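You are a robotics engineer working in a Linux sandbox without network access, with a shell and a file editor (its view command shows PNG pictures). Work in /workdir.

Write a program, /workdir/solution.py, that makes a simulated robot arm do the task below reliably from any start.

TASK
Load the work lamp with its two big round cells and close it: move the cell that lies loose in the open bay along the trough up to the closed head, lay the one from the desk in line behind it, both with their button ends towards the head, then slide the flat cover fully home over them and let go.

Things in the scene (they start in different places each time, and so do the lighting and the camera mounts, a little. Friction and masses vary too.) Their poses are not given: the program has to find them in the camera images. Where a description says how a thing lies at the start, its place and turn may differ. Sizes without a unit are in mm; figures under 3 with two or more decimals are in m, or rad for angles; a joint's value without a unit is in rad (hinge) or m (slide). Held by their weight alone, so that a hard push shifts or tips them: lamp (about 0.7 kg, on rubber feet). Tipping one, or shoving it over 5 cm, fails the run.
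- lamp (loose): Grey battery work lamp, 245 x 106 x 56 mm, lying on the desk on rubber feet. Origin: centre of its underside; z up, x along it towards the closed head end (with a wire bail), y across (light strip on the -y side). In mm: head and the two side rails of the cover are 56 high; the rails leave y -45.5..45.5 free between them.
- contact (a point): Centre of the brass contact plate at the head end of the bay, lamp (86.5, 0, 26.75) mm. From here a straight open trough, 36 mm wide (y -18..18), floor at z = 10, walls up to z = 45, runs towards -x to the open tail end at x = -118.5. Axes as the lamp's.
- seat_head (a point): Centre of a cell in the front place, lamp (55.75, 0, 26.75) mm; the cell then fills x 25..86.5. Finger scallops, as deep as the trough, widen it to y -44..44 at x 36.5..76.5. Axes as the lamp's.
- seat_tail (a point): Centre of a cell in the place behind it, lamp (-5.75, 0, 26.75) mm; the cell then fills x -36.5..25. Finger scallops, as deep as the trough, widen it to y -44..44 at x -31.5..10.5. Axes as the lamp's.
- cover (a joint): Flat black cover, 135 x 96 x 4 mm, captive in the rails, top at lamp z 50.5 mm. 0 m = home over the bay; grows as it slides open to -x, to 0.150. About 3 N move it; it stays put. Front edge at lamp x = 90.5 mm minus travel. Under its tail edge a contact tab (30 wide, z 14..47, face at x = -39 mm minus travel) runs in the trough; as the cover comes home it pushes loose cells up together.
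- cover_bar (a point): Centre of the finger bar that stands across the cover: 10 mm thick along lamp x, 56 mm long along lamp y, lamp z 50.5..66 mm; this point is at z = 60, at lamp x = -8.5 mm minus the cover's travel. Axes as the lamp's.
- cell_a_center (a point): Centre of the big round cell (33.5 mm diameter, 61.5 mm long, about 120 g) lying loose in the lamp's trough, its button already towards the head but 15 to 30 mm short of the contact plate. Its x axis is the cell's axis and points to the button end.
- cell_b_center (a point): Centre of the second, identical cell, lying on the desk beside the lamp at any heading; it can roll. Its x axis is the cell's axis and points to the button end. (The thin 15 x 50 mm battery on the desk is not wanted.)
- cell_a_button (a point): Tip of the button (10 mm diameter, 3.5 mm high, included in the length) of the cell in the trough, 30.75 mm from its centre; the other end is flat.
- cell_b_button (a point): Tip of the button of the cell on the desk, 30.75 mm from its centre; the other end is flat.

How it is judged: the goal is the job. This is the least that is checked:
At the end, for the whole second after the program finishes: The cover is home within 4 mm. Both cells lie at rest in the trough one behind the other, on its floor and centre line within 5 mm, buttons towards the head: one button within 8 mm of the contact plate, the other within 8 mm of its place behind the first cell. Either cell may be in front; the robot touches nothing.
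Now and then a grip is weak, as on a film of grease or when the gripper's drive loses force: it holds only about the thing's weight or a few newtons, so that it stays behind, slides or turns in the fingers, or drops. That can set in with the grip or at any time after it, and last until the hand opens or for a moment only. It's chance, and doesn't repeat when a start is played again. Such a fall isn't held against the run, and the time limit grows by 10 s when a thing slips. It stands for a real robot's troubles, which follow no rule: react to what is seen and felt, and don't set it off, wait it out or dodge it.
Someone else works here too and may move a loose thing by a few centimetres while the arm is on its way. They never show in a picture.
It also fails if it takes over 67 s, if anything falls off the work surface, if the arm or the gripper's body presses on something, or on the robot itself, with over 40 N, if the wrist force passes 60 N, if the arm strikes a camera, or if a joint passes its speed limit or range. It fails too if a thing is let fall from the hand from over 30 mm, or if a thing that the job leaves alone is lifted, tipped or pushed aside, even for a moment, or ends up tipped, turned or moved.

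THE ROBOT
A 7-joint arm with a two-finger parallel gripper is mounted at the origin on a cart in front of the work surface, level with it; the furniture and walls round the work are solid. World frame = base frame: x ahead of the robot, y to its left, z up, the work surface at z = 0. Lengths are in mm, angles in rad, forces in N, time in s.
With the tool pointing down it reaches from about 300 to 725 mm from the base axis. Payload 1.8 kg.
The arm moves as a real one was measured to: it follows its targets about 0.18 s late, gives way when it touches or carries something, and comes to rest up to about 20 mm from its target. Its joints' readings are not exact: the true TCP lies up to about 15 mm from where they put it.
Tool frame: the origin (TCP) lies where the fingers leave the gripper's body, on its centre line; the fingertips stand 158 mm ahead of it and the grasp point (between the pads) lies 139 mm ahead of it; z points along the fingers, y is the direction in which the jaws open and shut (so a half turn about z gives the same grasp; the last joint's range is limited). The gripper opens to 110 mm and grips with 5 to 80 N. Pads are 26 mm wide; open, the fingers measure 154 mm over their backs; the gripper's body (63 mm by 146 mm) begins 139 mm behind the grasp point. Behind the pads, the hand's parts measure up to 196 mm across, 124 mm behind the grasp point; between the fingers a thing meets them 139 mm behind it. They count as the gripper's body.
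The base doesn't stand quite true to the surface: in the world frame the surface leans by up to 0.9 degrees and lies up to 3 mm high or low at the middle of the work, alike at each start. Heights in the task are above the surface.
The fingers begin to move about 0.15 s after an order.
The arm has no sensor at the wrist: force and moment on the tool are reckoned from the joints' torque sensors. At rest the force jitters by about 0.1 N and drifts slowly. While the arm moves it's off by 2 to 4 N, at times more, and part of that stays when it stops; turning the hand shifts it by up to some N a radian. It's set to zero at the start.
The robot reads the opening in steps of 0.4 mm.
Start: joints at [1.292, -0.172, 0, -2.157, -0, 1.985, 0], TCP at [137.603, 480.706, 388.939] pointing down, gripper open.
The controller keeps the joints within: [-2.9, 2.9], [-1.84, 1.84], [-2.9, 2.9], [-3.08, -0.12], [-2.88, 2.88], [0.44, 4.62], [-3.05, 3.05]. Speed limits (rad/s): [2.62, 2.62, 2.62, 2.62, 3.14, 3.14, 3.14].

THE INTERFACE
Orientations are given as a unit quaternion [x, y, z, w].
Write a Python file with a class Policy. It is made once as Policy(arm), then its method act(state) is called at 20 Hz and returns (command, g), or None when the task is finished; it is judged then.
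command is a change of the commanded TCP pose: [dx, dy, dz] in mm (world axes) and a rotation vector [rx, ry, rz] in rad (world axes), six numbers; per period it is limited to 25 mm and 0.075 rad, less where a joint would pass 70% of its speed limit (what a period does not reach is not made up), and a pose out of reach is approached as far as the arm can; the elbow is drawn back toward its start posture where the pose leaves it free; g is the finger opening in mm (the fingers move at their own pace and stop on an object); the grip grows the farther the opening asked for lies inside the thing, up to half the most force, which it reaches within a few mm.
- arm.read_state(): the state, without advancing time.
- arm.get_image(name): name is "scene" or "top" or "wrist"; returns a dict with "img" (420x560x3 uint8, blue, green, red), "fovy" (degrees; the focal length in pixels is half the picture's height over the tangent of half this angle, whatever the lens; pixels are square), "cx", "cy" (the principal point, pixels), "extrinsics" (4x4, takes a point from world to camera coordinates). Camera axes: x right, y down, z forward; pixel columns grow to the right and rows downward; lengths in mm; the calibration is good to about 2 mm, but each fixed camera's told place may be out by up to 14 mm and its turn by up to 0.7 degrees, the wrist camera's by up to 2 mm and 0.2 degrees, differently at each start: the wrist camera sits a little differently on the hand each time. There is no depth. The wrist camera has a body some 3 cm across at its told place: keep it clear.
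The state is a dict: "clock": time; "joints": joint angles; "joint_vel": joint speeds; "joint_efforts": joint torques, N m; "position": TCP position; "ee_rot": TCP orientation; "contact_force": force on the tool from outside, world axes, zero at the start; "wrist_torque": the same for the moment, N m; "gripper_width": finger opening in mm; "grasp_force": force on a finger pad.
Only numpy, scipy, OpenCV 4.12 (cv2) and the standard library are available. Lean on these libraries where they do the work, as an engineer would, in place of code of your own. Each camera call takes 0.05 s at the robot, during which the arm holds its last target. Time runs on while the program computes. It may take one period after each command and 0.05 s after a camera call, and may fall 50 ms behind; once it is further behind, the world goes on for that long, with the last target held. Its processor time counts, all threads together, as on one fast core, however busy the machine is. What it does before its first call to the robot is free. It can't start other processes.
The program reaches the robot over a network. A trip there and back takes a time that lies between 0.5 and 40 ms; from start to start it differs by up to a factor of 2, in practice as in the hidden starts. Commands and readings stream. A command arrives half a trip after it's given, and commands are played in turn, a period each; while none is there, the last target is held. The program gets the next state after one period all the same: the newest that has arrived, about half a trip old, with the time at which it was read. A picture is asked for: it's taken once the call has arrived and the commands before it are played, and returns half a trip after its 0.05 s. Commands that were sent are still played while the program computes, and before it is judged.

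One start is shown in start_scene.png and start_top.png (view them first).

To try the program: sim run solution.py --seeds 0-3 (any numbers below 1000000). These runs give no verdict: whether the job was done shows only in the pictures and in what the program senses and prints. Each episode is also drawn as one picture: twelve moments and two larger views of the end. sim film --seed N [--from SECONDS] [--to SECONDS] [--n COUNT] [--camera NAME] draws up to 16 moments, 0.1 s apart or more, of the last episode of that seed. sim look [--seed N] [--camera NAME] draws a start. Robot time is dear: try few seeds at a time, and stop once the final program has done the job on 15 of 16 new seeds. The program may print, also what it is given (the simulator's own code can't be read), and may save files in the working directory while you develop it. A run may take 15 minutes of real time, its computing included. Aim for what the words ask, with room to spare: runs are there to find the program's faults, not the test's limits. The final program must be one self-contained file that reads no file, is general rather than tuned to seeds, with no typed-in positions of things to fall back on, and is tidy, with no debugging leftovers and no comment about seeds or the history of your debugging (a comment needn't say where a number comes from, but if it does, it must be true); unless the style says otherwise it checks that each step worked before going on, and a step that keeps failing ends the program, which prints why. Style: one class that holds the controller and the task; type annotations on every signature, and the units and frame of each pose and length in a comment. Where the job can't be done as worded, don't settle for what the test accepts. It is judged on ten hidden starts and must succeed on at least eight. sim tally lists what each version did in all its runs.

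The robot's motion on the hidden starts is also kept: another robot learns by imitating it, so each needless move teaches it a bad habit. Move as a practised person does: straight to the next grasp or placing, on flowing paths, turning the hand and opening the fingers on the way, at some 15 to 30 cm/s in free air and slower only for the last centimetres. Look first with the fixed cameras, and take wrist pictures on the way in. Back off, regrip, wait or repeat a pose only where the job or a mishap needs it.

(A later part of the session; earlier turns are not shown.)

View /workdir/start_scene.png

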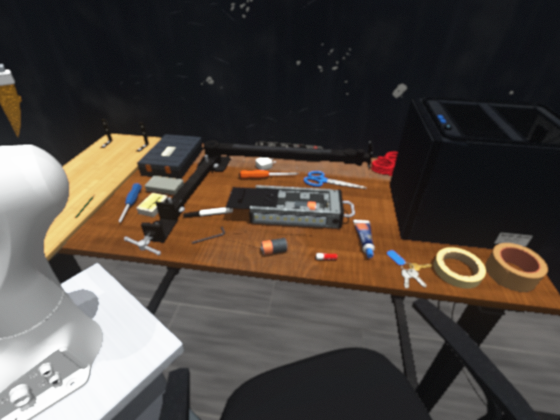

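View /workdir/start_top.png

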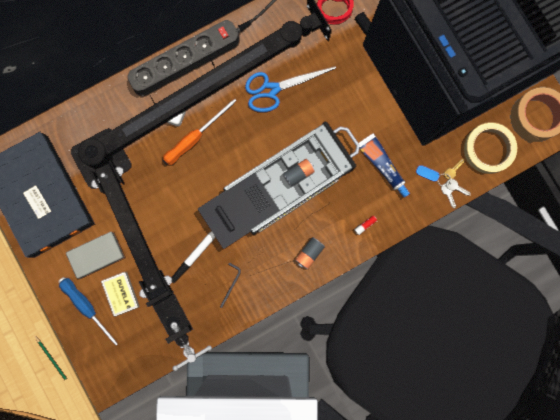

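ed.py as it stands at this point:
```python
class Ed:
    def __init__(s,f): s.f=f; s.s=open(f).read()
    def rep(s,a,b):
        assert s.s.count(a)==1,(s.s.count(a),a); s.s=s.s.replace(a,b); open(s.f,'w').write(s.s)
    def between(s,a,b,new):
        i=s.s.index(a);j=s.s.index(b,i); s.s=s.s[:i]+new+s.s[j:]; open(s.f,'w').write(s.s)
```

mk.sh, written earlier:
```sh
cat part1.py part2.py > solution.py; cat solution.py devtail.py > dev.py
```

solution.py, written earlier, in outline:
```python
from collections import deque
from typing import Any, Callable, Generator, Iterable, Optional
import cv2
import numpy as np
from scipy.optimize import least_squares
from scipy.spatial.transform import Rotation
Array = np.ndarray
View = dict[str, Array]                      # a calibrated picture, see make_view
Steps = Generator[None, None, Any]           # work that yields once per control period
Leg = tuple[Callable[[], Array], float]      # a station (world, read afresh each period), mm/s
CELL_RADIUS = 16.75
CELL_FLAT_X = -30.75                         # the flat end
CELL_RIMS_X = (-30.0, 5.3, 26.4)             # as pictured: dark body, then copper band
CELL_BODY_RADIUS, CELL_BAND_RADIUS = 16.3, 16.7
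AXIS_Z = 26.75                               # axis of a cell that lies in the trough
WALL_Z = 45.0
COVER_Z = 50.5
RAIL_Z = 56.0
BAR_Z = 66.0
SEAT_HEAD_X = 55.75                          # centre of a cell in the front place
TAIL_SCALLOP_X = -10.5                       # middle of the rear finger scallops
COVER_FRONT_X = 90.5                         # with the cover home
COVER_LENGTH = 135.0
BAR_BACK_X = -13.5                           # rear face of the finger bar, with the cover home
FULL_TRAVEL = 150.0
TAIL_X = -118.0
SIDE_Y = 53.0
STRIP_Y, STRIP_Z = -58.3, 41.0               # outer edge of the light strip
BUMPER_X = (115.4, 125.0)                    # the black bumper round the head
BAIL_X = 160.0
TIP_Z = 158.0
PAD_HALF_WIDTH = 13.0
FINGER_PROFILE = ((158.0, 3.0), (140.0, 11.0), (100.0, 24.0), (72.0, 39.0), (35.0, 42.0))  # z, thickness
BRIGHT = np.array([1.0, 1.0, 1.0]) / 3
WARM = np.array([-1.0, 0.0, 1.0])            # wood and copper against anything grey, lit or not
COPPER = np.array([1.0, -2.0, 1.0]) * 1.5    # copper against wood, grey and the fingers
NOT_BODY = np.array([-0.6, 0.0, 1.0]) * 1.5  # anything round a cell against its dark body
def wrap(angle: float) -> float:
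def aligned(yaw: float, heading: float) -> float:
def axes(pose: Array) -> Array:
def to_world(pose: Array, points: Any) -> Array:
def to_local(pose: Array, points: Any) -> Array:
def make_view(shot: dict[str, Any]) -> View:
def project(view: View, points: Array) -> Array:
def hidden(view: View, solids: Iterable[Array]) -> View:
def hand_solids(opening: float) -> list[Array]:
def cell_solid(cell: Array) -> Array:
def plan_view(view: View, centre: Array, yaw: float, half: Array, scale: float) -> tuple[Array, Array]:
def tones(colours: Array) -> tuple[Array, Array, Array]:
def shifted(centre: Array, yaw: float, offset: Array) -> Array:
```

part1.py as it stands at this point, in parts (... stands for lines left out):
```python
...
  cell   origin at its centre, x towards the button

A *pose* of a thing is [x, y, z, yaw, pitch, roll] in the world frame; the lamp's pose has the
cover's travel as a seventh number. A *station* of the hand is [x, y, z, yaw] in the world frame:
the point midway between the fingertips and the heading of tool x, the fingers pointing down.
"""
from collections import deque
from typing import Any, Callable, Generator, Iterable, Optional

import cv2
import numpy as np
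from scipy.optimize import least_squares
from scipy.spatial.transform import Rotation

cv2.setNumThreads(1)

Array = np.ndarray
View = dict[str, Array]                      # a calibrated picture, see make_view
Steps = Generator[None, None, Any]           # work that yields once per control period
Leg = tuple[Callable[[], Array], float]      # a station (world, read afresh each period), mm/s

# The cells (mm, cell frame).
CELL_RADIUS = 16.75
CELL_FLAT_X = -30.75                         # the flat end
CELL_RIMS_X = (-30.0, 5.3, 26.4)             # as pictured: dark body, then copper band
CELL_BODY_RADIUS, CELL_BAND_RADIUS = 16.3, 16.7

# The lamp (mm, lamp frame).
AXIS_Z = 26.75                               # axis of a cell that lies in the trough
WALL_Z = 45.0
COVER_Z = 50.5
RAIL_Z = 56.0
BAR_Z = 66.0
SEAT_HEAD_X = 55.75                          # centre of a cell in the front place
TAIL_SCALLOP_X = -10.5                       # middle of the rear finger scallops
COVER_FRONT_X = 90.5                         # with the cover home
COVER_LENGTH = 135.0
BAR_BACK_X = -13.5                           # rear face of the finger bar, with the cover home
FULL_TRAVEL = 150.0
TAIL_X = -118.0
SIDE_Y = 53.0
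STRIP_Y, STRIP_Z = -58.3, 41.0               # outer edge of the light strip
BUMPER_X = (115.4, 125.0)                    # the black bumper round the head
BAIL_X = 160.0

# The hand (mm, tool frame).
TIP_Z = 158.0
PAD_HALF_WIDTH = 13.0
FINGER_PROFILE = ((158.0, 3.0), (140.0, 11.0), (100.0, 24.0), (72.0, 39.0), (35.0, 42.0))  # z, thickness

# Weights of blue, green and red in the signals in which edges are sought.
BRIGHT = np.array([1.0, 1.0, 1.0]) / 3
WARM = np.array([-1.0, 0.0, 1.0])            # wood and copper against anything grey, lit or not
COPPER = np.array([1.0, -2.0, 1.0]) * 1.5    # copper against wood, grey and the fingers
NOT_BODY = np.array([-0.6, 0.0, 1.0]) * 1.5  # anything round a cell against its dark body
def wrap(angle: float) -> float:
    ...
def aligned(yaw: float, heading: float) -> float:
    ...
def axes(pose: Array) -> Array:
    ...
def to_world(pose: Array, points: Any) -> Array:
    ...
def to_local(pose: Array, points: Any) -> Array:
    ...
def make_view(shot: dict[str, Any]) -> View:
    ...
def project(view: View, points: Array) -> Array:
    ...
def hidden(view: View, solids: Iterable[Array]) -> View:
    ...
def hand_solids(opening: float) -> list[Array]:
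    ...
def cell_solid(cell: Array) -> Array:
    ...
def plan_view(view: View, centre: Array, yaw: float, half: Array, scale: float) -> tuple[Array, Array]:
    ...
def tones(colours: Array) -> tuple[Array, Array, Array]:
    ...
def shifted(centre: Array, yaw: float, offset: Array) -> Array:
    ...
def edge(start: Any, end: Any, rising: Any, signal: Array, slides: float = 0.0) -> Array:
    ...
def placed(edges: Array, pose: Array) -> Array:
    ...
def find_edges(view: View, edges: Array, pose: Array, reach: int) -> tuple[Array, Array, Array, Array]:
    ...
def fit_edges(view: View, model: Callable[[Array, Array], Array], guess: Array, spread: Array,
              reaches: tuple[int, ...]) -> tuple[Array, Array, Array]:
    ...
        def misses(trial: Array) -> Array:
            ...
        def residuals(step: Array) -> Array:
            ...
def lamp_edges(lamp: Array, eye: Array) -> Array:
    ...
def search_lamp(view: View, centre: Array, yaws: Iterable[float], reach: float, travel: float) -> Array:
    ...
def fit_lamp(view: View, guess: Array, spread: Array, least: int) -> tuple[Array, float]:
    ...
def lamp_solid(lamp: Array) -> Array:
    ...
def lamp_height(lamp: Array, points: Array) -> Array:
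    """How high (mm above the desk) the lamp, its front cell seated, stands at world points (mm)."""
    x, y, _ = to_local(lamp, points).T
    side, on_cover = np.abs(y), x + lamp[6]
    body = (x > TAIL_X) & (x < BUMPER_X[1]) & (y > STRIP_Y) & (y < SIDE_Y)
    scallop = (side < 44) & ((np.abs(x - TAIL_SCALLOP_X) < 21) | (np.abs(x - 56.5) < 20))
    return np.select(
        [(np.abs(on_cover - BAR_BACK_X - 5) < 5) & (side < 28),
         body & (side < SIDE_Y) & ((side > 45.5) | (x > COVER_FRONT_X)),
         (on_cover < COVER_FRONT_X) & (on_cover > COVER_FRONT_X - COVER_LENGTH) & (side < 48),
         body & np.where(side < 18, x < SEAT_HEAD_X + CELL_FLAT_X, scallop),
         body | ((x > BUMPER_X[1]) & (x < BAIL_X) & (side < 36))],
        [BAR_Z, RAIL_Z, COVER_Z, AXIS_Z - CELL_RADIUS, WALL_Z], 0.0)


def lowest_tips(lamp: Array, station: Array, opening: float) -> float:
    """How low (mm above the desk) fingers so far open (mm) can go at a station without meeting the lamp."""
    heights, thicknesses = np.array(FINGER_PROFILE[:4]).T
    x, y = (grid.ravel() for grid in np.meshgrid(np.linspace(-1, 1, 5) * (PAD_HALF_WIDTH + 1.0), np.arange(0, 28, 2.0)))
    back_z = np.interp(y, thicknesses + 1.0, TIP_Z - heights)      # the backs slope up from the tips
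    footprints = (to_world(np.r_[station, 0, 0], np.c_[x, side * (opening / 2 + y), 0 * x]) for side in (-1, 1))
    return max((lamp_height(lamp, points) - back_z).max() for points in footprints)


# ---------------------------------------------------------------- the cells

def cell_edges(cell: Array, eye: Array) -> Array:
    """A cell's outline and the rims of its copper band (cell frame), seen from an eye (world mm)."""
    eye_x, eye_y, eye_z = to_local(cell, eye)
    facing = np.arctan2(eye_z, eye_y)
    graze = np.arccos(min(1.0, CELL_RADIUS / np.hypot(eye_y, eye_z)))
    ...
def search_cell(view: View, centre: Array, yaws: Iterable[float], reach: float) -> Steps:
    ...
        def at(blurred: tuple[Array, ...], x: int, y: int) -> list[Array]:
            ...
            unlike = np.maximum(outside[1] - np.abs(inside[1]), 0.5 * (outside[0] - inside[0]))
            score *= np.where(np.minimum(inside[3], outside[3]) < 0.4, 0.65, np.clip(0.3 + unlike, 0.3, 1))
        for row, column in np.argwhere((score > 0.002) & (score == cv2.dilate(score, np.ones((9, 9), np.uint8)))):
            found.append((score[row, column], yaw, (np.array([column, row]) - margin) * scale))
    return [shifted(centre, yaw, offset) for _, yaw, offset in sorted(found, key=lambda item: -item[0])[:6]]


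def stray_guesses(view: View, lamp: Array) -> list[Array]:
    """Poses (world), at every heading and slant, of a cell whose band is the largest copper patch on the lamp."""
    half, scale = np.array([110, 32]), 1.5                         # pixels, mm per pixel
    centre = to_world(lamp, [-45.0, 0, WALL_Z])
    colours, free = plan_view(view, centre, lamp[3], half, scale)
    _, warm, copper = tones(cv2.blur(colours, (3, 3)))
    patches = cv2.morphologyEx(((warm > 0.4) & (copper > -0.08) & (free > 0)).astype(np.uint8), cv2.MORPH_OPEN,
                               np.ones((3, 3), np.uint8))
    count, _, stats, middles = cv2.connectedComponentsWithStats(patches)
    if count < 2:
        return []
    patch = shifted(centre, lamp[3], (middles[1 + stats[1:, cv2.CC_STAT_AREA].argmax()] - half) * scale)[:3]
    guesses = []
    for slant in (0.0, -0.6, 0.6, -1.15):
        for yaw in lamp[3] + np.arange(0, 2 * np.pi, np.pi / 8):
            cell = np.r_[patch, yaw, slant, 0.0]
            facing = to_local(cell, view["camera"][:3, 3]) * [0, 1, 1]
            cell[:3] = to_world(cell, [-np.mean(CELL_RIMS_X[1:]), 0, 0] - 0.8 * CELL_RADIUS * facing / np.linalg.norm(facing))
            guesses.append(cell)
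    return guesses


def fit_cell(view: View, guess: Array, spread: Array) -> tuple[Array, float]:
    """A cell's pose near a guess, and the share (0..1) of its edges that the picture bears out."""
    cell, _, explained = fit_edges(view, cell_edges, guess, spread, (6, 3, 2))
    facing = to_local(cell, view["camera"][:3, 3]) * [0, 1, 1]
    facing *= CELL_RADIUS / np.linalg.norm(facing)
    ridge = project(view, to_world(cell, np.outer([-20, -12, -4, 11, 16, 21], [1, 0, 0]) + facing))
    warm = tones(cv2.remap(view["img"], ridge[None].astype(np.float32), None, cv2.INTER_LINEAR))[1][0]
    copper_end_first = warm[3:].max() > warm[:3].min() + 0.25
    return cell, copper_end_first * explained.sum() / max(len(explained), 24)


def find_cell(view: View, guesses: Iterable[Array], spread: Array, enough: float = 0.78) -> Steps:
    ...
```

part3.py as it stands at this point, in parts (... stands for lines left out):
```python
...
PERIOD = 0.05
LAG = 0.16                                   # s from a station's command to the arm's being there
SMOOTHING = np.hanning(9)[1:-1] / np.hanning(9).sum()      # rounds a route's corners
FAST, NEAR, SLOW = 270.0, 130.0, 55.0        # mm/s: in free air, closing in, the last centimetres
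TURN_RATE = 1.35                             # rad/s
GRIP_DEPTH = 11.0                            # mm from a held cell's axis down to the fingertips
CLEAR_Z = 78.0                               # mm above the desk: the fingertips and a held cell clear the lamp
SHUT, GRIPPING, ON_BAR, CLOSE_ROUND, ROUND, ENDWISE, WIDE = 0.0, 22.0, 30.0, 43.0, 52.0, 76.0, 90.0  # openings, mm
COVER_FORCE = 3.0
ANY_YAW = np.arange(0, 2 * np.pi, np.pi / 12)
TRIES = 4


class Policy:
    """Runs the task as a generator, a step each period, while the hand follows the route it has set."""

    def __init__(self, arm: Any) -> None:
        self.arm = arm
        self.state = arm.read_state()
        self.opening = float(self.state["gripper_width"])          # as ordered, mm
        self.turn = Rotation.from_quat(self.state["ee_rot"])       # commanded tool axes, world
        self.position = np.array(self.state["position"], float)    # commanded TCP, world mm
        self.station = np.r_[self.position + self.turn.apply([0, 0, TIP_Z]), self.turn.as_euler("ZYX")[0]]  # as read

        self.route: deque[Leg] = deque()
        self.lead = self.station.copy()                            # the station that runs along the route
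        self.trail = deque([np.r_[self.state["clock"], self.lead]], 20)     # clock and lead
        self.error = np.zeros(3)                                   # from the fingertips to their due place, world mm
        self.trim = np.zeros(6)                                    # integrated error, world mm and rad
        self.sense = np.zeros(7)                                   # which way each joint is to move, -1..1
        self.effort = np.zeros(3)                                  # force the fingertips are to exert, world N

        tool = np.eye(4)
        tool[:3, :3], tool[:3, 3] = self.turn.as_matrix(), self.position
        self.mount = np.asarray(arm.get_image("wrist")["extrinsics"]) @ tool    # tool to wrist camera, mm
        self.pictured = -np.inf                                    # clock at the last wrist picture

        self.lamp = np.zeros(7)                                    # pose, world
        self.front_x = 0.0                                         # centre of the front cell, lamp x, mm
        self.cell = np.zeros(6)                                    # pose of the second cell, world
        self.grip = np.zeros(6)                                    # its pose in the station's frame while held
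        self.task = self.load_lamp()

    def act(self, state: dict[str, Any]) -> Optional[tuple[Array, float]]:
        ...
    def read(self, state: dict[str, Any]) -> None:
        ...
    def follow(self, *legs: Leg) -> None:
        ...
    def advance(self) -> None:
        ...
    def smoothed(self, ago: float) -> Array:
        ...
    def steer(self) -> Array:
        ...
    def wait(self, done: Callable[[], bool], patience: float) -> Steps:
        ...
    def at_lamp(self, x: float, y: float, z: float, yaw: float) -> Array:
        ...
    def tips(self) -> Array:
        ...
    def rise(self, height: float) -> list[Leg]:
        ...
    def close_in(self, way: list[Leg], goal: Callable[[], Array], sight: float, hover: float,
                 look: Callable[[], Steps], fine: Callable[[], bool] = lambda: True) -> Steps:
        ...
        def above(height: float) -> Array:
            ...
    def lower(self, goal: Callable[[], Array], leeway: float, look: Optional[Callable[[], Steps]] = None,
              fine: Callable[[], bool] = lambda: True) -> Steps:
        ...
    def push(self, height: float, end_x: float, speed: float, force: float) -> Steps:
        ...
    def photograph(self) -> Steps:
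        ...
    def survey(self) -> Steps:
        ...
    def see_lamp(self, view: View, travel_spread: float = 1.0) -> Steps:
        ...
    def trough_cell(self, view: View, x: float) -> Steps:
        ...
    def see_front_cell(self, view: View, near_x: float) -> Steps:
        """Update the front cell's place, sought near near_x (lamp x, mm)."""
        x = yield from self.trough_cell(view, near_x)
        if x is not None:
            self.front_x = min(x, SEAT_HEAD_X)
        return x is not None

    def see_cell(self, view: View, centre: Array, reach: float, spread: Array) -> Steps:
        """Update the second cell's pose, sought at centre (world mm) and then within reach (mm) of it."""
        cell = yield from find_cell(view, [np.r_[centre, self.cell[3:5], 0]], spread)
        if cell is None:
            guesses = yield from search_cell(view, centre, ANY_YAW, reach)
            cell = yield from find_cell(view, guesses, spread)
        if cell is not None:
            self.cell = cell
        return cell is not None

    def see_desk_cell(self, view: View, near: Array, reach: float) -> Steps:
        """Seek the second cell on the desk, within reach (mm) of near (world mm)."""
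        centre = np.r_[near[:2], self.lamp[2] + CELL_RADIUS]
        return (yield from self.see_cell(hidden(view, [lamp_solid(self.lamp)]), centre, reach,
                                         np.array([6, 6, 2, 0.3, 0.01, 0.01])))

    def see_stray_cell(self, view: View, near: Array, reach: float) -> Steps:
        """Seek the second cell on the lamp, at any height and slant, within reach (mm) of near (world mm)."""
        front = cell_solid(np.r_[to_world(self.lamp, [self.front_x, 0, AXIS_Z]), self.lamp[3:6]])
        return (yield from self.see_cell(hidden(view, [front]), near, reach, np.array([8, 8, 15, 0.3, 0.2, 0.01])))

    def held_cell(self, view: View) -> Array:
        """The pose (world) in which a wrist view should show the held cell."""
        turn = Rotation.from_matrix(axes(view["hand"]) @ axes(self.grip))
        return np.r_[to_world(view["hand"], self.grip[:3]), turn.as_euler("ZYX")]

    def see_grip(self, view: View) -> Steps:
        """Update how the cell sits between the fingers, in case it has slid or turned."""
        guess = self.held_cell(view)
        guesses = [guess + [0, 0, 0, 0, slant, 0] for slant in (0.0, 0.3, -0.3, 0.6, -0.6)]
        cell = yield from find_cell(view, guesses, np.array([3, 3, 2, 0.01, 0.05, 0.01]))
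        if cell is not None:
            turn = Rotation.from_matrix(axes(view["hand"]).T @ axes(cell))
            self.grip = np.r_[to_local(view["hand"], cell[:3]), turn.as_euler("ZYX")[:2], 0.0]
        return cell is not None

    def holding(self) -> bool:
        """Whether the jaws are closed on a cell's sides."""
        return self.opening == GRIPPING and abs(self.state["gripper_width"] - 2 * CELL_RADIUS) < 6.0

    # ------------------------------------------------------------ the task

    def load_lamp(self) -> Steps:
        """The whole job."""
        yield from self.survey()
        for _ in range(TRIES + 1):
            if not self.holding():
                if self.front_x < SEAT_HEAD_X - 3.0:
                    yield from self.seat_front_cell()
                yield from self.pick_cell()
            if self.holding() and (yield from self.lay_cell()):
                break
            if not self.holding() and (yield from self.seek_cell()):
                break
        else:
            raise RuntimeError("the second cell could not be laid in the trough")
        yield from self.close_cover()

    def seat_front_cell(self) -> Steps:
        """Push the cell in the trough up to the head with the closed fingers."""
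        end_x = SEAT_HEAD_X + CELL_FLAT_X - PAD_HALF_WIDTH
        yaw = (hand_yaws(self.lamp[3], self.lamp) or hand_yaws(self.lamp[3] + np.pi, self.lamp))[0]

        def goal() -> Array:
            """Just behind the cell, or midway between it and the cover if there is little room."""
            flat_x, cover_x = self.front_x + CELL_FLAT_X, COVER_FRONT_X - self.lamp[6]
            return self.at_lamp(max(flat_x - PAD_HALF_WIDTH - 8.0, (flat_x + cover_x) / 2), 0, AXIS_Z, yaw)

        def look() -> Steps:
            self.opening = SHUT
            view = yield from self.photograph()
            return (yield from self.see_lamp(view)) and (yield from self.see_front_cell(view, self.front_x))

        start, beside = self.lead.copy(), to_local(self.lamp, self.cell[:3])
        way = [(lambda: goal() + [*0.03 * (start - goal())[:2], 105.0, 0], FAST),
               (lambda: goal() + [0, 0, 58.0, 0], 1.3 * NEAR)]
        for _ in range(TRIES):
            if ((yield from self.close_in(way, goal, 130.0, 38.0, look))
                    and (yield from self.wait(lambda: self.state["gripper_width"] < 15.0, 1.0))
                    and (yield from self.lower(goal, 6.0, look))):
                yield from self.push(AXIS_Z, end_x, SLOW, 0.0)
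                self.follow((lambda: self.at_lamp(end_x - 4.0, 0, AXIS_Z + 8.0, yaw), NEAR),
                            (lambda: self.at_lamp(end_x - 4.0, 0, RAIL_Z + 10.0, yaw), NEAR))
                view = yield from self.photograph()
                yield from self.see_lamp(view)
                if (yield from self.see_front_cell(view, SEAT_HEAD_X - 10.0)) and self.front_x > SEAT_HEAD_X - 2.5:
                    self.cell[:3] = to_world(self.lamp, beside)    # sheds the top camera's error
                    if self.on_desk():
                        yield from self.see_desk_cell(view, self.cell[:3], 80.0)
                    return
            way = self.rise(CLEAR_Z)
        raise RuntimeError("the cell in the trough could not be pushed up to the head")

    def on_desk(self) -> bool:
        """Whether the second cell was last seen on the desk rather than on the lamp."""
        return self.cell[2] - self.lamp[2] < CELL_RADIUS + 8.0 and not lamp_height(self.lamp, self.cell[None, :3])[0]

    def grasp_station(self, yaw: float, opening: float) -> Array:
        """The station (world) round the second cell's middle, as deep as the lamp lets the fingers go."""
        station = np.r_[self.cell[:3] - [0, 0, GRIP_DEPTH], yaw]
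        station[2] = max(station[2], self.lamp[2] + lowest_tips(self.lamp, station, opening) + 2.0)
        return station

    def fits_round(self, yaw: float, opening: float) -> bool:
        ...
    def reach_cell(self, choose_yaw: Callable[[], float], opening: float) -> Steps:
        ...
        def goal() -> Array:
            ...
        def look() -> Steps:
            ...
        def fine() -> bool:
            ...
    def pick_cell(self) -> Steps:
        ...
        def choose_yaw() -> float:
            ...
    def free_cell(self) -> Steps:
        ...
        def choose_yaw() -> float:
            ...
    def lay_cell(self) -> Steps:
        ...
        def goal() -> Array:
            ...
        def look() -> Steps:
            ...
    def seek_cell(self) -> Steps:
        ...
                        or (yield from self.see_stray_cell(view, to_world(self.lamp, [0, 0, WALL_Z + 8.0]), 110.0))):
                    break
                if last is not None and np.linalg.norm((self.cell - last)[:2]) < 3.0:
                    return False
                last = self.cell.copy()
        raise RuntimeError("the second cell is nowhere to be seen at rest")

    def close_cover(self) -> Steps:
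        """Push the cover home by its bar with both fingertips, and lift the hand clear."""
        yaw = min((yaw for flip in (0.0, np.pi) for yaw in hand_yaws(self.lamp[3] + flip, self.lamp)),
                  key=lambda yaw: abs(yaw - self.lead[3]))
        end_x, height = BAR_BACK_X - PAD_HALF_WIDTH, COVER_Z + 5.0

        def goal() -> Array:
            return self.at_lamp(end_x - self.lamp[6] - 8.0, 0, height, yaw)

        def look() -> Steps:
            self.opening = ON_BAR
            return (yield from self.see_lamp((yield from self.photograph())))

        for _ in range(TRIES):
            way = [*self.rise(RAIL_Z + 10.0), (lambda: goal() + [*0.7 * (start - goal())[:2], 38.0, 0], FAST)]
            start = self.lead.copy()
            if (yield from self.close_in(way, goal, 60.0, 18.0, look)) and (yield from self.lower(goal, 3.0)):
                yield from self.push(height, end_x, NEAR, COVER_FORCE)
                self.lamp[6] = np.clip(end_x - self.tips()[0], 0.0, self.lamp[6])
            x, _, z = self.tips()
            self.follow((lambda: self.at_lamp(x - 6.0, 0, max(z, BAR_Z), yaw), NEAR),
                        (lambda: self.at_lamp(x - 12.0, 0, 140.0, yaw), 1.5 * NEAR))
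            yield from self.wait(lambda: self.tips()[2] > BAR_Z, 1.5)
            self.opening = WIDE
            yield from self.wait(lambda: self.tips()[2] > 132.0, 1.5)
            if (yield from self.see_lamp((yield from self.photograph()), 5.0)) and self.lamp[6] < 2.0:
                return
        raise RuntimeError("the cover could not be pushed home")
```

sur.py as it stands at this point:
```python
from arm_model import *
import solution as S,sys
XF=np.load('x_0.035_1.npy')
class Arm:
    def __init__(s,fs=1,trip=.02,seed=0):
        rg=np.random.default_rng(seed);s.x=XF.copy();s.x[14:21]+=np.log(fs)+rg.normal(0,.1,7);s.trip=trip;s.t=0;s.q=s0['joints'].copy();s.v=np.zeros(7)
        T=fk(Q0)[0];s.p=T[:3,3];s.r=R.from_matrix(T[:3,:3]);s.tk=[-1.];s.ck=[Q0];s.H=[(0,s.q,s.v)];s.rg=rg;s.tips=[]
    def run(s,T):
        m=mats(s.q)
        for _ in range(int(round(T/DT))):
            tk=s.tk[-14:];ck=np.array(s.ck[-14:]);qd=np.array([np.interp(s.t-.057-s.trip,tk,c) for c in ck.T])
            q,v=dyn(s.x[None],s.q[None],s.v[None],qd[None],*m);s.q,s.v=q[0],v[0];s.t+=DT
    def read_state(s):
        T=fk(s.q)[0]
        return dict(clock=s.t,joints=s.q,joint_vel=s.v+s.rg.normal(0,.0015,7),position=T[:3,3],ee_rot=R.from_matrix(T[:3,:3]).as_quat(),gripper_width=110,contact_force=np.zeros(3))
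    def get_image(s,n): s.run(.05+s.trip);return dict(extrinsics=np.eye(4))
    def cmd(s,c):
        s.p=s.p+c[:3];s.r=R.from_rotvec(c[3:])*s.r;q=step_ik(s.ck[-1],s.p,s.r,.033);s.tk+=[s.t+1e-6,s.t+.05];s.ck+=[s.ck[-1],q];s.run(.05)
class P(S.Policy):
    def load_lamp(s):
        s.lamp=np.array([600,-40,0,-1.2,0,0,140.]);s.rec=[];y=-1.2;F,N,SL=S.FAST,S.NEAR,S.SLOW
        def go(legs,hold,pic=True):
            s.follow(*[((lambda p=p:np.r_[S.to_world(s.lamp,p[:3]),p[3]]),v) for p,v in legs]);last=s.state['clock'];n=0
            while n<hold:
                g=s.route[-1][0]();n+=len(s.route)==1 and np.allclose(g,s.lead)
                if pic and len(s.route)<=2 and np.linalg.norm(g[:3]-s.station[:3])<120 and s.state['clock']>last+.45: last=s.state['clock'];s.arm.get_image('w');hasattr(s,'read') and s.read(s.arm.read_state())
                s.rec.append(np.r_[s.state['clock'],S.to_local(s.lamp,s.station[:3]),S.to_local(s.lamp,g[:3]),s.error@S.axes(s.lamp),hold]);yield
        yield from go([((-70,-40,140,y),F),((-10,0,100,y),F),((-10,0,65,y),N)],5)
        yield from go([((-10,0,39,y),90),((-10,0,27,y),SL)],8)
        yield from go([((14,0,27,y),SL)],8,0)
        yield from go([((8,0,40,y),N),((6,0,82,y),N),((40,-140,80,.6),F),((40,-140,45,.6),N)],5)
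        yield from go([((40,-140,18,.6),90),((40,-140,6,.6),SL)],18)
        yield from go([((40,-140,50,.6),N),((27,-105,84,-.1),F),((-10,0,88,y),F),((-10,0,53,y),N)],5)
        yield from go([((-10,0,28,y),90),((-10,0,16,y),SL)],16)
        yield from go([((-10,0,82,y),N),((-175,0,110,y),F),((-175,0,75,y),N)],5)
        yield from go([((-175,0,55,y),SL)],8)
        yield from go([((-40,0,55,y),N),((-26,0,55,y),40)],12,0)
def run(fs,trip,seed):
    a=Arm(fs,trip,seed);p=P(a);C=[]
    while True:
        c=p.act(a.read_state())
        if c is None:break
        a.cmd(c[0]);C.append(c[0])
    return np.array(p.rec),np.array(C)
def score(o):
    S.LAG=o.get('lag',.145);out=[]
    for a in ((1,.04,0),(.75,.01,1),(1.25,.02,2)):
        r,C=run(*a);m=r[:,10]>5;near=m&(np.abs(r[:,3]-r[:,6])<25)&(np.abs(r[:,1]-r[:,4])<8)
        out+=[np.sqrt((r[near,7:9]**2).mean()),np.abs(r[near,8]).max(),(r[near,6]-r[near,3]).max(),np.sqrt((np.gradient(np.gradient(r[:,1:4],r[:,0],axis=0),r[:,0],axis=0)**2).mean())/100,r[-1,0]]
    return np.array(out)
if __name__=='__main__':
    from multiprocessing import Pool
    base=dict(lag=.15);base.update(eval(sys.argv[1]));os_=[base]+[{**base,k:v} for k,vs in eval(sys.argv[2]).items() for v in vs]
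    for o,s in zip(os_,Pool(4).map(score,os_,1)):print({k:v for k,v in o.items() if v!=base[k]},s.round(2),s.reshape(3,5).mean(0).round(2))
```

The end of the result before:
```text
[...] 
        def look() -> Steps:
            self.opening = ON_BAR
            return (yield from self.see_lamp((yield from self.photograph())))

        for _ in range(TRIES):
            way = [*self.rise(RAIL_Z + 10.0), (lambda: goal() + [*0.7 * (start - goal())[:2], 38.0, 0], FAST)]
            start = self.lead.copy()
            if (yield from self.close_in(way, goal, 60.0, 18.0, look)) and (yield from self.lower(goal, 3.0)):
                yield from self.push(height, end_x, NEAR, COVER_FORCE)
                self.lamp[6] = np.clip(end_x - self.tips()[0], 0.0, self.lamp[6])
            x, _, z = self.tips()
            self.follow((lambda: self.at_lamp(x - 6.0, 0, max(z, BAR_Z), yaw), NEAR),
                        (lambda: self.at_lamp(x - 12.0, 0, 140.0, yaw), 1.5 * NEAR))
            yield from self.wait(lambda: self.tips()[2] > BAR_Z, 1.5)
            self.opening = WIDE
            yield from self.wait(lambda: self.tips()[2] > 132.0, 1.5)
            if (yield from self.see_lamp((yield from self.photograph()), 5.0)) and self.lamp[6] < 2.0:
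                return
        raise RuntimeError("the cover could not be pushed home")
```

```bash
cd /workdir && cat > e9.py <<'EOF'
from ed import Ed
e=Ed('part1.py')
e.rep('''    half, scale = np.array([110, 32]), 1.5                         # pixels, mm per pixel
    centre = to_world(lamp, [-45.0, 0, WALL_Z])
''','''    half, scale = np.array([72, 32]), 1.5                          # pixels, mm per pixel
    centre = to_world(lamp, [0, 0, WALL_Z])
''')
e.rep('''            facing = to_local(cell, view["camera"][:3, 3]) * [0, 1, 1]
            cell[:3] = to_world(cell, [-np.mean(CELL_RIMS_X[1:]), 0, 0] - 0.8 * CELL_RADIUS * facing / np.linalg.norm(facing))
''','''            cell[:3] = to_world(cell, [-np.mean(CELL_RIMS_X[1:]), 0, 0] - 0.8 * near_side(view, cell))
''')
e.rep('''    facing = to_local(cell, view["camera"][:3, 3]) * [0, 1, 1]
    facing *= CELL_RADIUS / np.linalg.norm(facing)
    ridge = project(view, to_world(cell, np.outer([-20, -12, -4, 11, 16, 21], [1, 0, 0]) + facing))
''','''    ridge = project(view, to_world(cell, np.outer([-20, -12, -4, 11, 16, 21], [1, 0, 0]) + near_side(view, cell)))
''')
e.rep('''def stray_guesses(''','''def near_side(view: View, cell: Array) -> Array:
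    """The point (cell frame, mm) on a cell's waist that faces the camera."""
    facing = to_local(cell, view["camera"][:3, 3]) * [0, 1, 1]
    return CELL_RADIUS * facing / np.linalg.norm(facing)


def stray_guesses(''')
e.between('def lowest_tips','# ---------------------------------------------------------------- the cells','''def lowest_tips(lamp: Array, station: Array, opening: float, spare: float) -> float:
    """How low (mm above the desk) fingers so far open (mm) can go at a station, a gap (mm) clear of the lamp."""
    heights, thicknesses = np.array(FINGER_PROFILE[:4]).T
    x, y = np.reshape(np.meshgrid(np.linspace(-1, 1, 5) * (PAD_HALF_WIDTH + spare), np.arange(0, 28, 2.0)), (2, -1))
    back_z = np.interp(y, thicknesses + spare, TIP_Z - heights)    # the backs slope up from the tips
    footprints = np.vstack([np.c_[x, side * (opening / 2 + y), 0 * x] for side in (-1, 1)])
    return (lamp_height(lamp, to_world(np.r_[station, 0, 0], footprints)).reshape(2, -1) - back_z).max()


''')
e.rep('''Leg = tuple[Callable[[], Array], float]      # a station (world, read afresh each period), mm/s
''','''Leg = tuple[Callable[[], Array], float]      # a station (world, read afresh each period), mm/s
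Grasp = tuple[float, float, float]           # place on a cell's axis (mm), hand's twist against it, opening (mm)
''')
e.rep('''TAIL_SCALLOP_X = -10.5                       # middle of the rear finger scallops
''','''TAIL_SCALLOP_X = -10.5                       # middle of the rear finger scallops
SCALLOP_HALF = 21.0                          # half their length
''')
e.rep("(np.abs(x - TAIL_SCALLOP_X) < 21)","(np.abs(x - TAIL_SCALLOP_X) < SCALLOP_HALF)")
e.rep("BAIL_X = 160.0\n","BAIL_X = 160.0                               # the wire bail stays short of this\n")
e.rep("from typing import Any","from itertools import product\nfrom typing import Any")

e=Ed('part3.py')
e.rep("COVER_FORCE = 3.0\n","COVER_FORCE = 3.0                            # N\n")
e.rep('''        self.grip = np.zeros(6) ''','''        self.spot = np.zeros(3)                                    # free desk where it first lay, lamp frame, mm
        self.grip = np.zeros(6) ''')
e.between('    def see_cell(','    def held_cell(','''    def see_desk_cell(self, view: View, near: Array, reach: float) -> Steps:
        """Update the second cell's pose, sought on the desk at near (world mm), then within reach (mm) of it."""
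        view = hidden(view, [lamp_solid(self.lamp)])
        centre, spread = np.r_[near[:2], self.lamp[2] + CELL_RADIUS], np.array([6, 6, 2, 0.3, 0.01, 0.01])
        cell = yield from find_cell(view, [np.r_[centre, self.cell[3], 0, 0]], spread)
        if cell is None:
            cell = yield from find_cell(view, (yield from search_cell(view, centre, ANY_YAW, reach)), spread)
        if cell is not None:
            self.cell = cell
        return cell is not None

    def see_stray_cell(self, view: View) -> Steps:
        """Update the second cell's pose, sought where it last lay and then at any slant all over the lamp."""
        front = np.r_[to_world(self.lamp, [self.front_x, 0, AXIS_Z]), self.lamp[3:6]]
        cell = None if self.on_desk() else (yield from find_cell(view, [self.cell], np.array([6, 6, 6, 0.2, 0.1, 0.01])))
        if cell is None:
            guesses = stray_guesses(hidden(view, [cell_solid(front)]), self.lamp)
            cell = yield from find_cell(view, guesses, np.array([8, 8, 15, 0.3, 0.25, 0.01]), 0.9)
        if cell is None or np.linalg.norm(cell[:3] - front[:3]) < 1.5 * CELL_RADIUS:
            return False
        self.cell = cell
        return True

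''')
e.between('    def holding(','    def seat_front_cell(','''    def holding(self) -> bool:
        """Whether the jaws, told to grip, are kept apart by a cell."""
        return self.opening == GRIPPING and self.state["gripper_width"] > 2 * CELL_RADIUS - 6.0

    # ------------------------------------------------------------ the task

    def load_lamp(self) -> Steps:
        """The whole job."""
        yield from self.survey()
        x, y, _ = to_local(self.lamp, self.cell[:3])
        self.spot = np.array([x, np.copysign(max(abs(y), SIDE_Y + 65.0), y), 0.0])
        for _ in range(2 * TRIES):
            if self.front_x < SEAT_HEAD_X - 3.0:
                yield from self.seat_front_cell()
            if (yield from self.pick_cell()) and (yield from self.lay_cell()):
                break
            if self.holding():
                yield from self.set_down()
            if (yield from self.seek_cell()):
                break
        else:
            raise RuntimeError("the second cell could not be laid in the trough")
        yield from self.close_cover()

''')
e.between('    def grasp_station(','    def close_cover(','''    def grasp_station(self, grasp: Grasp, yaw: float, spare: float = 1.0) -> Array:
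        """The station (world) for a grasp of the second cell, as deep as leaves a gap (mm) to the lamp."""
        station = np.r_[to_world(self.cell, [grasp[0], 0, 0]) - [0, 0, GRIP_DEPTH], yaw]
        station[2] = max(station[2], self.lamp[2] + lowest_tips(self.lamp, station, grasp[2], spare) + 2.0)
        return station

    def plan_grasp(self) -> Steps:
        """The plainest grasp in which the fingers get below the second cell's axis, clear of the lamp."""
        for spare, shift in product((3.5, 1.5), sorted(np.linspace(-18, 18, 13), key=abs)):
            grasps = [(shift, twist, opening) for twist, opening in product((0.0, 0.17, -0.17), (ROUND, CLOSE_ROUND))]
            for grasp in grasps + [(0.0, np.pi / 2, ENDWISE)] * (shift == 0 and abs(self.cell[4]) < 0.2):
                tips_z = self.grasp_station(grasp, self.cell[3] + grasp[1], spare)[2]
                if tips_z < to_world(self.cell, [shift, 0, 0])[2] - 4.0:
                    return grasp
            yield
        raise RuntimeError("the second cell lies where the fingers can't get round it")

    def grasp_yaw(self, heading: float) -> float:
        """Of the two yaws along a heading (world), the one that turns the hand least from here to the trough."""
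        options = [(abs(yaw - self.lead[3]) + abs(lay - yaw) + 0.1 * flip, yaw) for flip in (0.0, np.pi)
                   for yaw in hand_yaws(heading + flip, self.cell)
                   for lay in hand_yaws(self.lamp[3] + flip, self.lamp)]
        if not options:
            raise RuntimeError("the hand can't turn far enough to lay the cell")
        return min(options)[1]

    def pick_cell(self) -> Steps:
        """Grasp the second cell; returns whether it is firmly held."""
        grasp = yield from self.plan_grasp()
        yaw = self.grasp_yaw(self.cell[3] + grasp[1])

        def goal() -> Array:
            return self.grasp_station(grasp, aligned(yaw, self.cell[3] + grasp[1]))

        def look() -> Steps:
            nonlocal grasp, yaw
            view = yield from self.photograph()
            heading = self.cell[3] + grasp[1]
            if self.on_desk():
                seen = yield from self.see_desk_cell(view, self.cell[:3], 80.0)
            else:
                seen = (yield from self.see_lamp(view)) and (yield from self.see_stray_cell(view))
            if self.tips()[2] > self.cell[2] - self.lamp[2] + CELL_RADIUS:
                grasp = yield from self.plan_grasp()
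            if abs(wrap(self.cell[3] + grasp[1] - heading)) > 0.2:
                yaw = self.grasp_yaw(self.cell[3] + grasp[1])
            return seen

        def open_on_the_way() -> bool:
            if self.tips()[2] > RAIL_Z or self.opening > SHUT:
                self.opening = grasp[2]
            return True

        way = list(self.route) if len(self.route) > 1 else self.rise(RAIL_Z + 10.0)
        start = self.lead.copy()
        way.append((lambda: np.r_[0.85 * start[:2] + 0.15 * goal()[:2], max(start[2], self.lamp[2] + CLEAR_Z),
                                  0.85 * start[3] + 0.15 * goal()[3]], FAST))
        if not ((yield from self.close_in(way, goal, 30.0, 38.0, look, open_on_the_way))
                and (yield from self.lower(goal, 6.0, look, open_on_the_way))
                and self.station[2] < to_world(self.cell, [grasp[0], 0, 0])[2]):
            return False
        turn = np.pi / 2 * round(wrap(self.cell[3] - self.station[3]) / (np.pi / 2))
        x, _, z = to_local(np.r_[goal(), 0, 0], self.cell[:3])
        self.grip = np.array([x, 0.0, z, turn, self.cell[4], 0.0])
        for _ in range(2):
            self.opening = GRIPPING
            if (yield from self.wait(lambda: self.holding() and self.state["grasp_force"] > 15.0, 0.8)):
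                return True
            self.opening = grasp[2]
            yield from self.wait(lambda: self.state["gripper_width"] > grasp[2] - 4.0, 0.8)
        return False

    def hang(self) -> float:
        """How far (mm) the held cell's lowest point lies below its centre."""
        return -CELL_FLAT_X * abs(np.sin(self.grip[4])) + CELL_RADIUS * abs(np.cos(self.grip[4]))

    def lay_range(self) -> tuple[float, float]:
        """From where to where (lamp x, mm) the held cell's centre can go down between the cover and the
        front cell, with the fingers in the rear scallops.
        """
        middle, play = TAIL_SCALLOP_X + self.grip[0] * np.cos(self.grip[3]), SCALLOP_HALF - PAD_HALF_WIDTH
        return (max(middle - play, COVER_FRONT_X - self.lamp[6] - CELL_FLAT_X),
                min(middle + play, self.front_x + 2 * CELL_FLAT_X))

    def can_lay(self) -> bool:
        """Whether a cell is held, and so that it fits into its place."""
        first, last = self.lay_range()
        return self.holding() and last - first > 4.0 and max(abs(np.sin(self.grip[3:5]))) < 0.3

    def lay_cell(self) -> Steps:
        """Carry the held cell to the place behind the first and let go; returns whether it lies there."""
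        if not self.can_lay():
            return False
        yaw = hand_yaws(self.lamp[3] - np.pi * round(self.grip[3] / np.pi), self.lamp)[0]

        def goal() -> Array:
            height = AXIS_Z + max(0.0, self.hang() - CELL_RADIUS - 2.0)
            station = self.at_lamp(np.mean(self.lay_range()), 0, height, yaw)
            station[:3] -= Rotation.from_euler("z", station[3]).apply(self.grip[:3])
            return station

        def look() -> Steps:
            view = yield from self.photograph()
            gripped = yield from self.see_grip(view)
            view = hidden(view, [cell_solid(self.held_cell(view))])
            seen = yield from self.see_lamp(view)
            if attempt:
                yield from self.see_front_cell(view, self.front_x)
            return seen and gripped

        start, (_, y, z) = self.lead.copy(), self.tips()
        drift = np.clip(0.5 * (abs(y) - 95.0) / np.linalg.norm((goal() - start)[:2]), 0, 0.3)
        self.follow((lambda: start + [0, 0, 22.0, 0], NEAR),
                    (lambda: start + [*drift * (goal() - start)[:2], max(CLEAR_Z - z, 25.0),
                                      np.clip(goal()[3] - start[3], -0.5, 0.5) * (drift > 0)], 1.3 * NEAR))
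        yield from self.see_grip((yield from self.photograph()))
        way = list(self.route)
        for attempt in range(TRIES - 1):
            if ((yield from self.close_in(way, goal, 35.0, 38.0, look, self.can_lay))
                    and (yield from self.lower(goal, 12.0, look, self.can_lay))):
                break
            way = self.rise(CLEAR_Z)
            if not self.can_lay() or attempt == TRIES - 2:
                return False
        self.opening = CLOSE_ROUND
        yield from self.wait(lambda: self.state["gripper_width"] > 2 * CELL_RADIUS + 1.0, 1.0)
        self.follow(*self.rise(CLEAR_Z))
        yield from self.wait(lambda: self.tips()[2] > AXIS_Z - GRIP_DEPTH + 4.0, 0.5)
        view = yield from self.photograph()
        yield from self.see_lamp(view)
        return (yield from self.trough_cell(view, TAIL_SCALLOP_X)) is not None

    def set_down(self) -> Steps:
        """Put a cell that can't be laid as it is held back on the desk, to be taken afresh."""
        place = to_world(self.lamp, self.spot)
        place[2] = self.lamp[2] + self.hang() - self.grip[2]
        place = np.r_[place, (hand_yaws(self.lead[3], place) or hand_yaws(self.lead[3] + np.pi, place))[0]]
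        over = place + [0, 0, CLEAR_Z, 0]
        self.follow(*self.rise(over[2] - self.lamp[2]), (lambda: over, FAST))
        yield from self.wait(lambda: np.linalg.norm((self.station - over)[:2]) < 15.0 or not self.holding(), 5.0)
        if self.holding() and not (yield from self.lower(lambda: place, 28.0, None, self.holding)) and self.holding():
            raise RuntimeError("the second cell could not be set down on the desk")
        self.opening = self.state["gripper_width"] + 12.0
        yield from self.wait(lambda: self.state["gripper_width"] > self.opening - 3.0, 0.8)

    def seek_cell(self) -> Steps:
        """Find the second cell again after a mishap; returns whether it lies in its place after all."""
        for height in (CLEAR_Z + 20.0, 190.0, 300.0):
            self.follow(*self.rise(height))
            yield from self.wait(lambda: self.tips()[2] > CLEAR_Z - 10.0, 2.0)
            self.opening = WIDE
            yield from self.wait(lambda: self.tips()[2] > height - 8.0 and self.state["gripper_width"] > WIDE - 3.0, 2.0)
            last = None
            for _ in range(4 * TRIES):
                view = yield from self.photograph()
                lamp_seen = yield from self.see_lamp(view, 3.0)
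                if lamp_seen:
                    yield from self.see_front_cell(view, self.front_x)
                    if (yield from self.trough_cell(view, TAIL_SCALLOP_X)) is not None:
                        return True
                if not ((yield from self.see_desk_cell(view, (self.station if last is None else last)[:3], 1.2 * height))
                        or (lamp_seen and (yield from self.see_stray_cell(view)))):
                    break
                if last is not None and np.linalg.norm((self.cell - last)[:2]) < 3.0:
                    return False
                last = self.cell.copy()
        raise RuntimeError("the second cell is nowhere to be seen at rest")

''')
EOF
python3 e9.py && sh mk.sh && python3 -c "import solution" && cat show.py | head -40
(cat dev.py faulttail.py; echo "FAULTS=['y>-60']") > fault.py; sim run fault.py --seeds 13; (cat dev.py faulttail.py; echo "FAULTS=['y>-118 and z>30']") > fault.py; sim run fault.py --seeds 10-11
```

```text
import sys,os
from t1 import draw
from u import *
from solution import *
def load(k): return pickle.load(open('runs/%s.pkl'%k,'rb'))
def trace(d,a=0,b=99,step=3):
    for l in d['log'][::step]:
        s=l['s']
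        if a<=s['clock']<=b:
            A=axes(l['lamp'])
            print('%5.2f'%s['clock'],'/'.join(l['ph']).ljust(26),to_local(l['lamp'],l['st'][:3]).round(1),'%6.1f'%np.degrees(wrap(l['st'][3]-l['lamp'][3])),'e',(l['err']@A).round(1),'tr',(l['trim'][:3]@A).round(1),'F',(s['contact_force']@A).round(1),'w %.1f %.0f'%(s['gripper_width'],s['grasp_force']))
def fits(d,a=0,b=99):
    o=[]
    for p in d['pics']:
        if not p['fits'] or not a<=p['clock']<=b: continue
        L=[l for l in d['log'] if l['s']['clock']>p['clock']+.3];L=(L[0] if L else d['log'][-1])['lamp']
        v=make_view(p['shot']);it=[];s=''
        for n,g,sp,r,q,fr in p['fits']:
            if n=='fit_lamp': s+=' L%s%s %.2f'%(r[[0,1,2,6]].round(1),np.degrees([wrap(r[3]),*r[4:6]]).round(1),q);v['free']=np.unpackbits(fr).reshape(420,560)
            else: s+=(' C%s%s %.2f'%(to_local(L,r[:3]).round(1),np.degrees([wrap(r[3]-L[3]),r[4]]).round(),q) if q>.5 else ' c%.2f'%q)
            if q>.5: it.append((lamp_edges if n=='fit_lamp' else cell_edges,r))
        print('%5.2f'%p['clock'],s);v['free']=v['free']*0+1
        im=draw(v,it,1);cv2.putText(im,'%.2f'%p['clock'],(5,410),0,.8,(0,255,255),2);o.append(im[:,40:520])
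    o+=[o[0]*0]*(-len(o)%4)
    cv2.imwrite('m.png',np.vstack([np.hstack(o[i:i+4]) for i in range(0,len(o),4)]))
if __name__=='__main__':
    d=load(sys.argv[1]);a=[float(x) for x in sys.argv[3:5]]
    if 't' in sys.argv[2]: trace(d,*a,step=1 if 'T' in sys.argv[2] else 3)
    if 'f' in sys.argv[2]: fits(d,*a)
    print('cpu',sorted(round(l['cpu'],3) for l in d['log'])[-8:])
seed 13: ran (6.63 s, 0.1 s of it while the program computed)
  peaks (forces smoothed over 0.04 s; joint_speed as a share of its limit): {'wrist_N': 2.65, 'joint_speed': 0.2}
  printed:
    fault y>-60
    Traceback (most recent call last):
      File "/workdir/fault.py", line 1120, in act
        try: r=super().act(state)
               ~~~~~~~~~~~^^^^^^^
      File "/workdir/fault.py", line 560, in act
        next(self.task)
        ~~~~^^^^^^^^^^^
      File "/workdir/fault.py", line 854, in load_lamp
        if (yield from self.pick_cell()) and (yield from self.lay_cell()):
            ^^^^^^^^^^^^^^^^^^^^^^^^^^^
      File "/workdir/fault.py", line 931, in pick_cell
        grasp = yield from self.plan_grasp()
                ^^^^^^^^^^^^^^^^^^^^^^^^^^^^
      File "/workdir/fault.py", line 913, in plan_grasp
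        for grasp in grasps + [(0.0, np.pi / 2, ENDWISE)] * (shift == 0 and abs(self.cell[4]) < 0.2):
                              ~~~~~~~~~~~~~~~~~~~~~~~~~~~~^~~~~~~~~~~~~~~~~~~~~~~~~~~~~~~~~~~~~~~~~~
    TypeError: can't multiply sequence by non-int of type 'numpy.bool'
    
    LOG 733379 survey@0.1 seat_front_cell@0.3 front 55.8 travel 138.6
seed 13 drawn, picture: /workdir/pics/film_30_13.png
1 run
seed 10: ran (7.06 s, 0.09 s of it while the program computed)
  peaks (forces smoothed over 0.04 s; joint_speed as a share of its limit): {'wrist_N': 2.29, 'joint_speed': 0.21}
  printed:
    fault y>-118 and z>30
    Traceback (most recent call last):
      File "/workdir/fault.py", line 1120, in act
        try: r=super().act(state)
               ~~~~~~~~~~~^^^^^^^
      File "/workdir/fault.py", line 560, in act
        next(self.task)
        ~~~~^^^^^^^^^^^
      File "/workdir/fault.py", line 854, in load_lamp
        if (yield from self.pick_cell()) and (yield from self.lay_cell()):
            ^^^^^^^^^^^^^^^^^^^^^^^^^^^
      File "/workdir/fault.py", line 931, in pick_cell
        grasp = yield from self.plan_grasp()
                ^^^^^^^^^^^^^^^^^^^^^^^^^^^^
      File "/workdir/fault.py", line 913, in plan_grasp
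        for grasp in grasps + [(0.0, np.pi / 2, ENDWISE)] * (shift == 0 and abs(self.cell[4]) < 0.2):
                              ~~~~~~~~~~~~~~~~~~~~~~~~~~~~^~~~~~~~~~~~~~~~~~~~~~~~~~~~~~~~~~~~~~~~~~
    TypeError: can't multiply sequence by non-int of type 'numpy.bool'
    
    LOG 746846 survey@0.1 seat_front_cell@0.4 front 55.7 travel 143.4
seed 11: ran (7.51 s, 0.14 s of it while the program computed)
  peaks (forces smoothed over 0.04 s; joint_speed as a share of its limit): {'wrist_N': 2.58, 'joint_speed': 0.22}
  printed:
    fault y>-118 and z>30
    Traceback (most recent call last):
      File "/workdir/fault.py", line 1120, in act
        try: r=super().act(state)
               ~~~~~~~~~~~^^^^^^^
      File "/workdir/fault.py", line 560, in act
        next(self.task)
        ~~~~^^^^^^^^^^^
      File "/workdir/fault.py", line 854, in load_lamp
        if (yield from self.pick_cell()) and (yield from self.lay_cell()):
            ^^^^^^^^^^^^^^^^^^^^^^^^^^^
      File "/workdir/fault.py", line 931, in pick_cell
        grasp = yield from self.plan_grasp()
                ^^^^^^^^^^^^^^^^^^^^^^^^^^^^
      File "/workdir/fault.py", line 913, in plan_grasp
        for grasp in grasps + [(0.0, np.pi / 2, ENDWISE)] * (shift == 0 and abs(self.cell[4]) < 0.2):
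                              ~~~~~~~~~~~~~~~~~~~~~~~~~~~~^~~~~~~~~~~~~~~~~~~~~~~~~~~~~~~~~~~~~~~~~~
    TypeError: can't multiply sequence by non-int of type 'numpy.bool'
    
    LOG 749547 survey@0.1 seat_front_cell@0.4 front 55.8 travel 138.2
seed 10 drawn, picture: /workdir/pics/film_32_10.png
seed 11 drawn, picture: /workdir/pics/film_32_11.png
2 run
```

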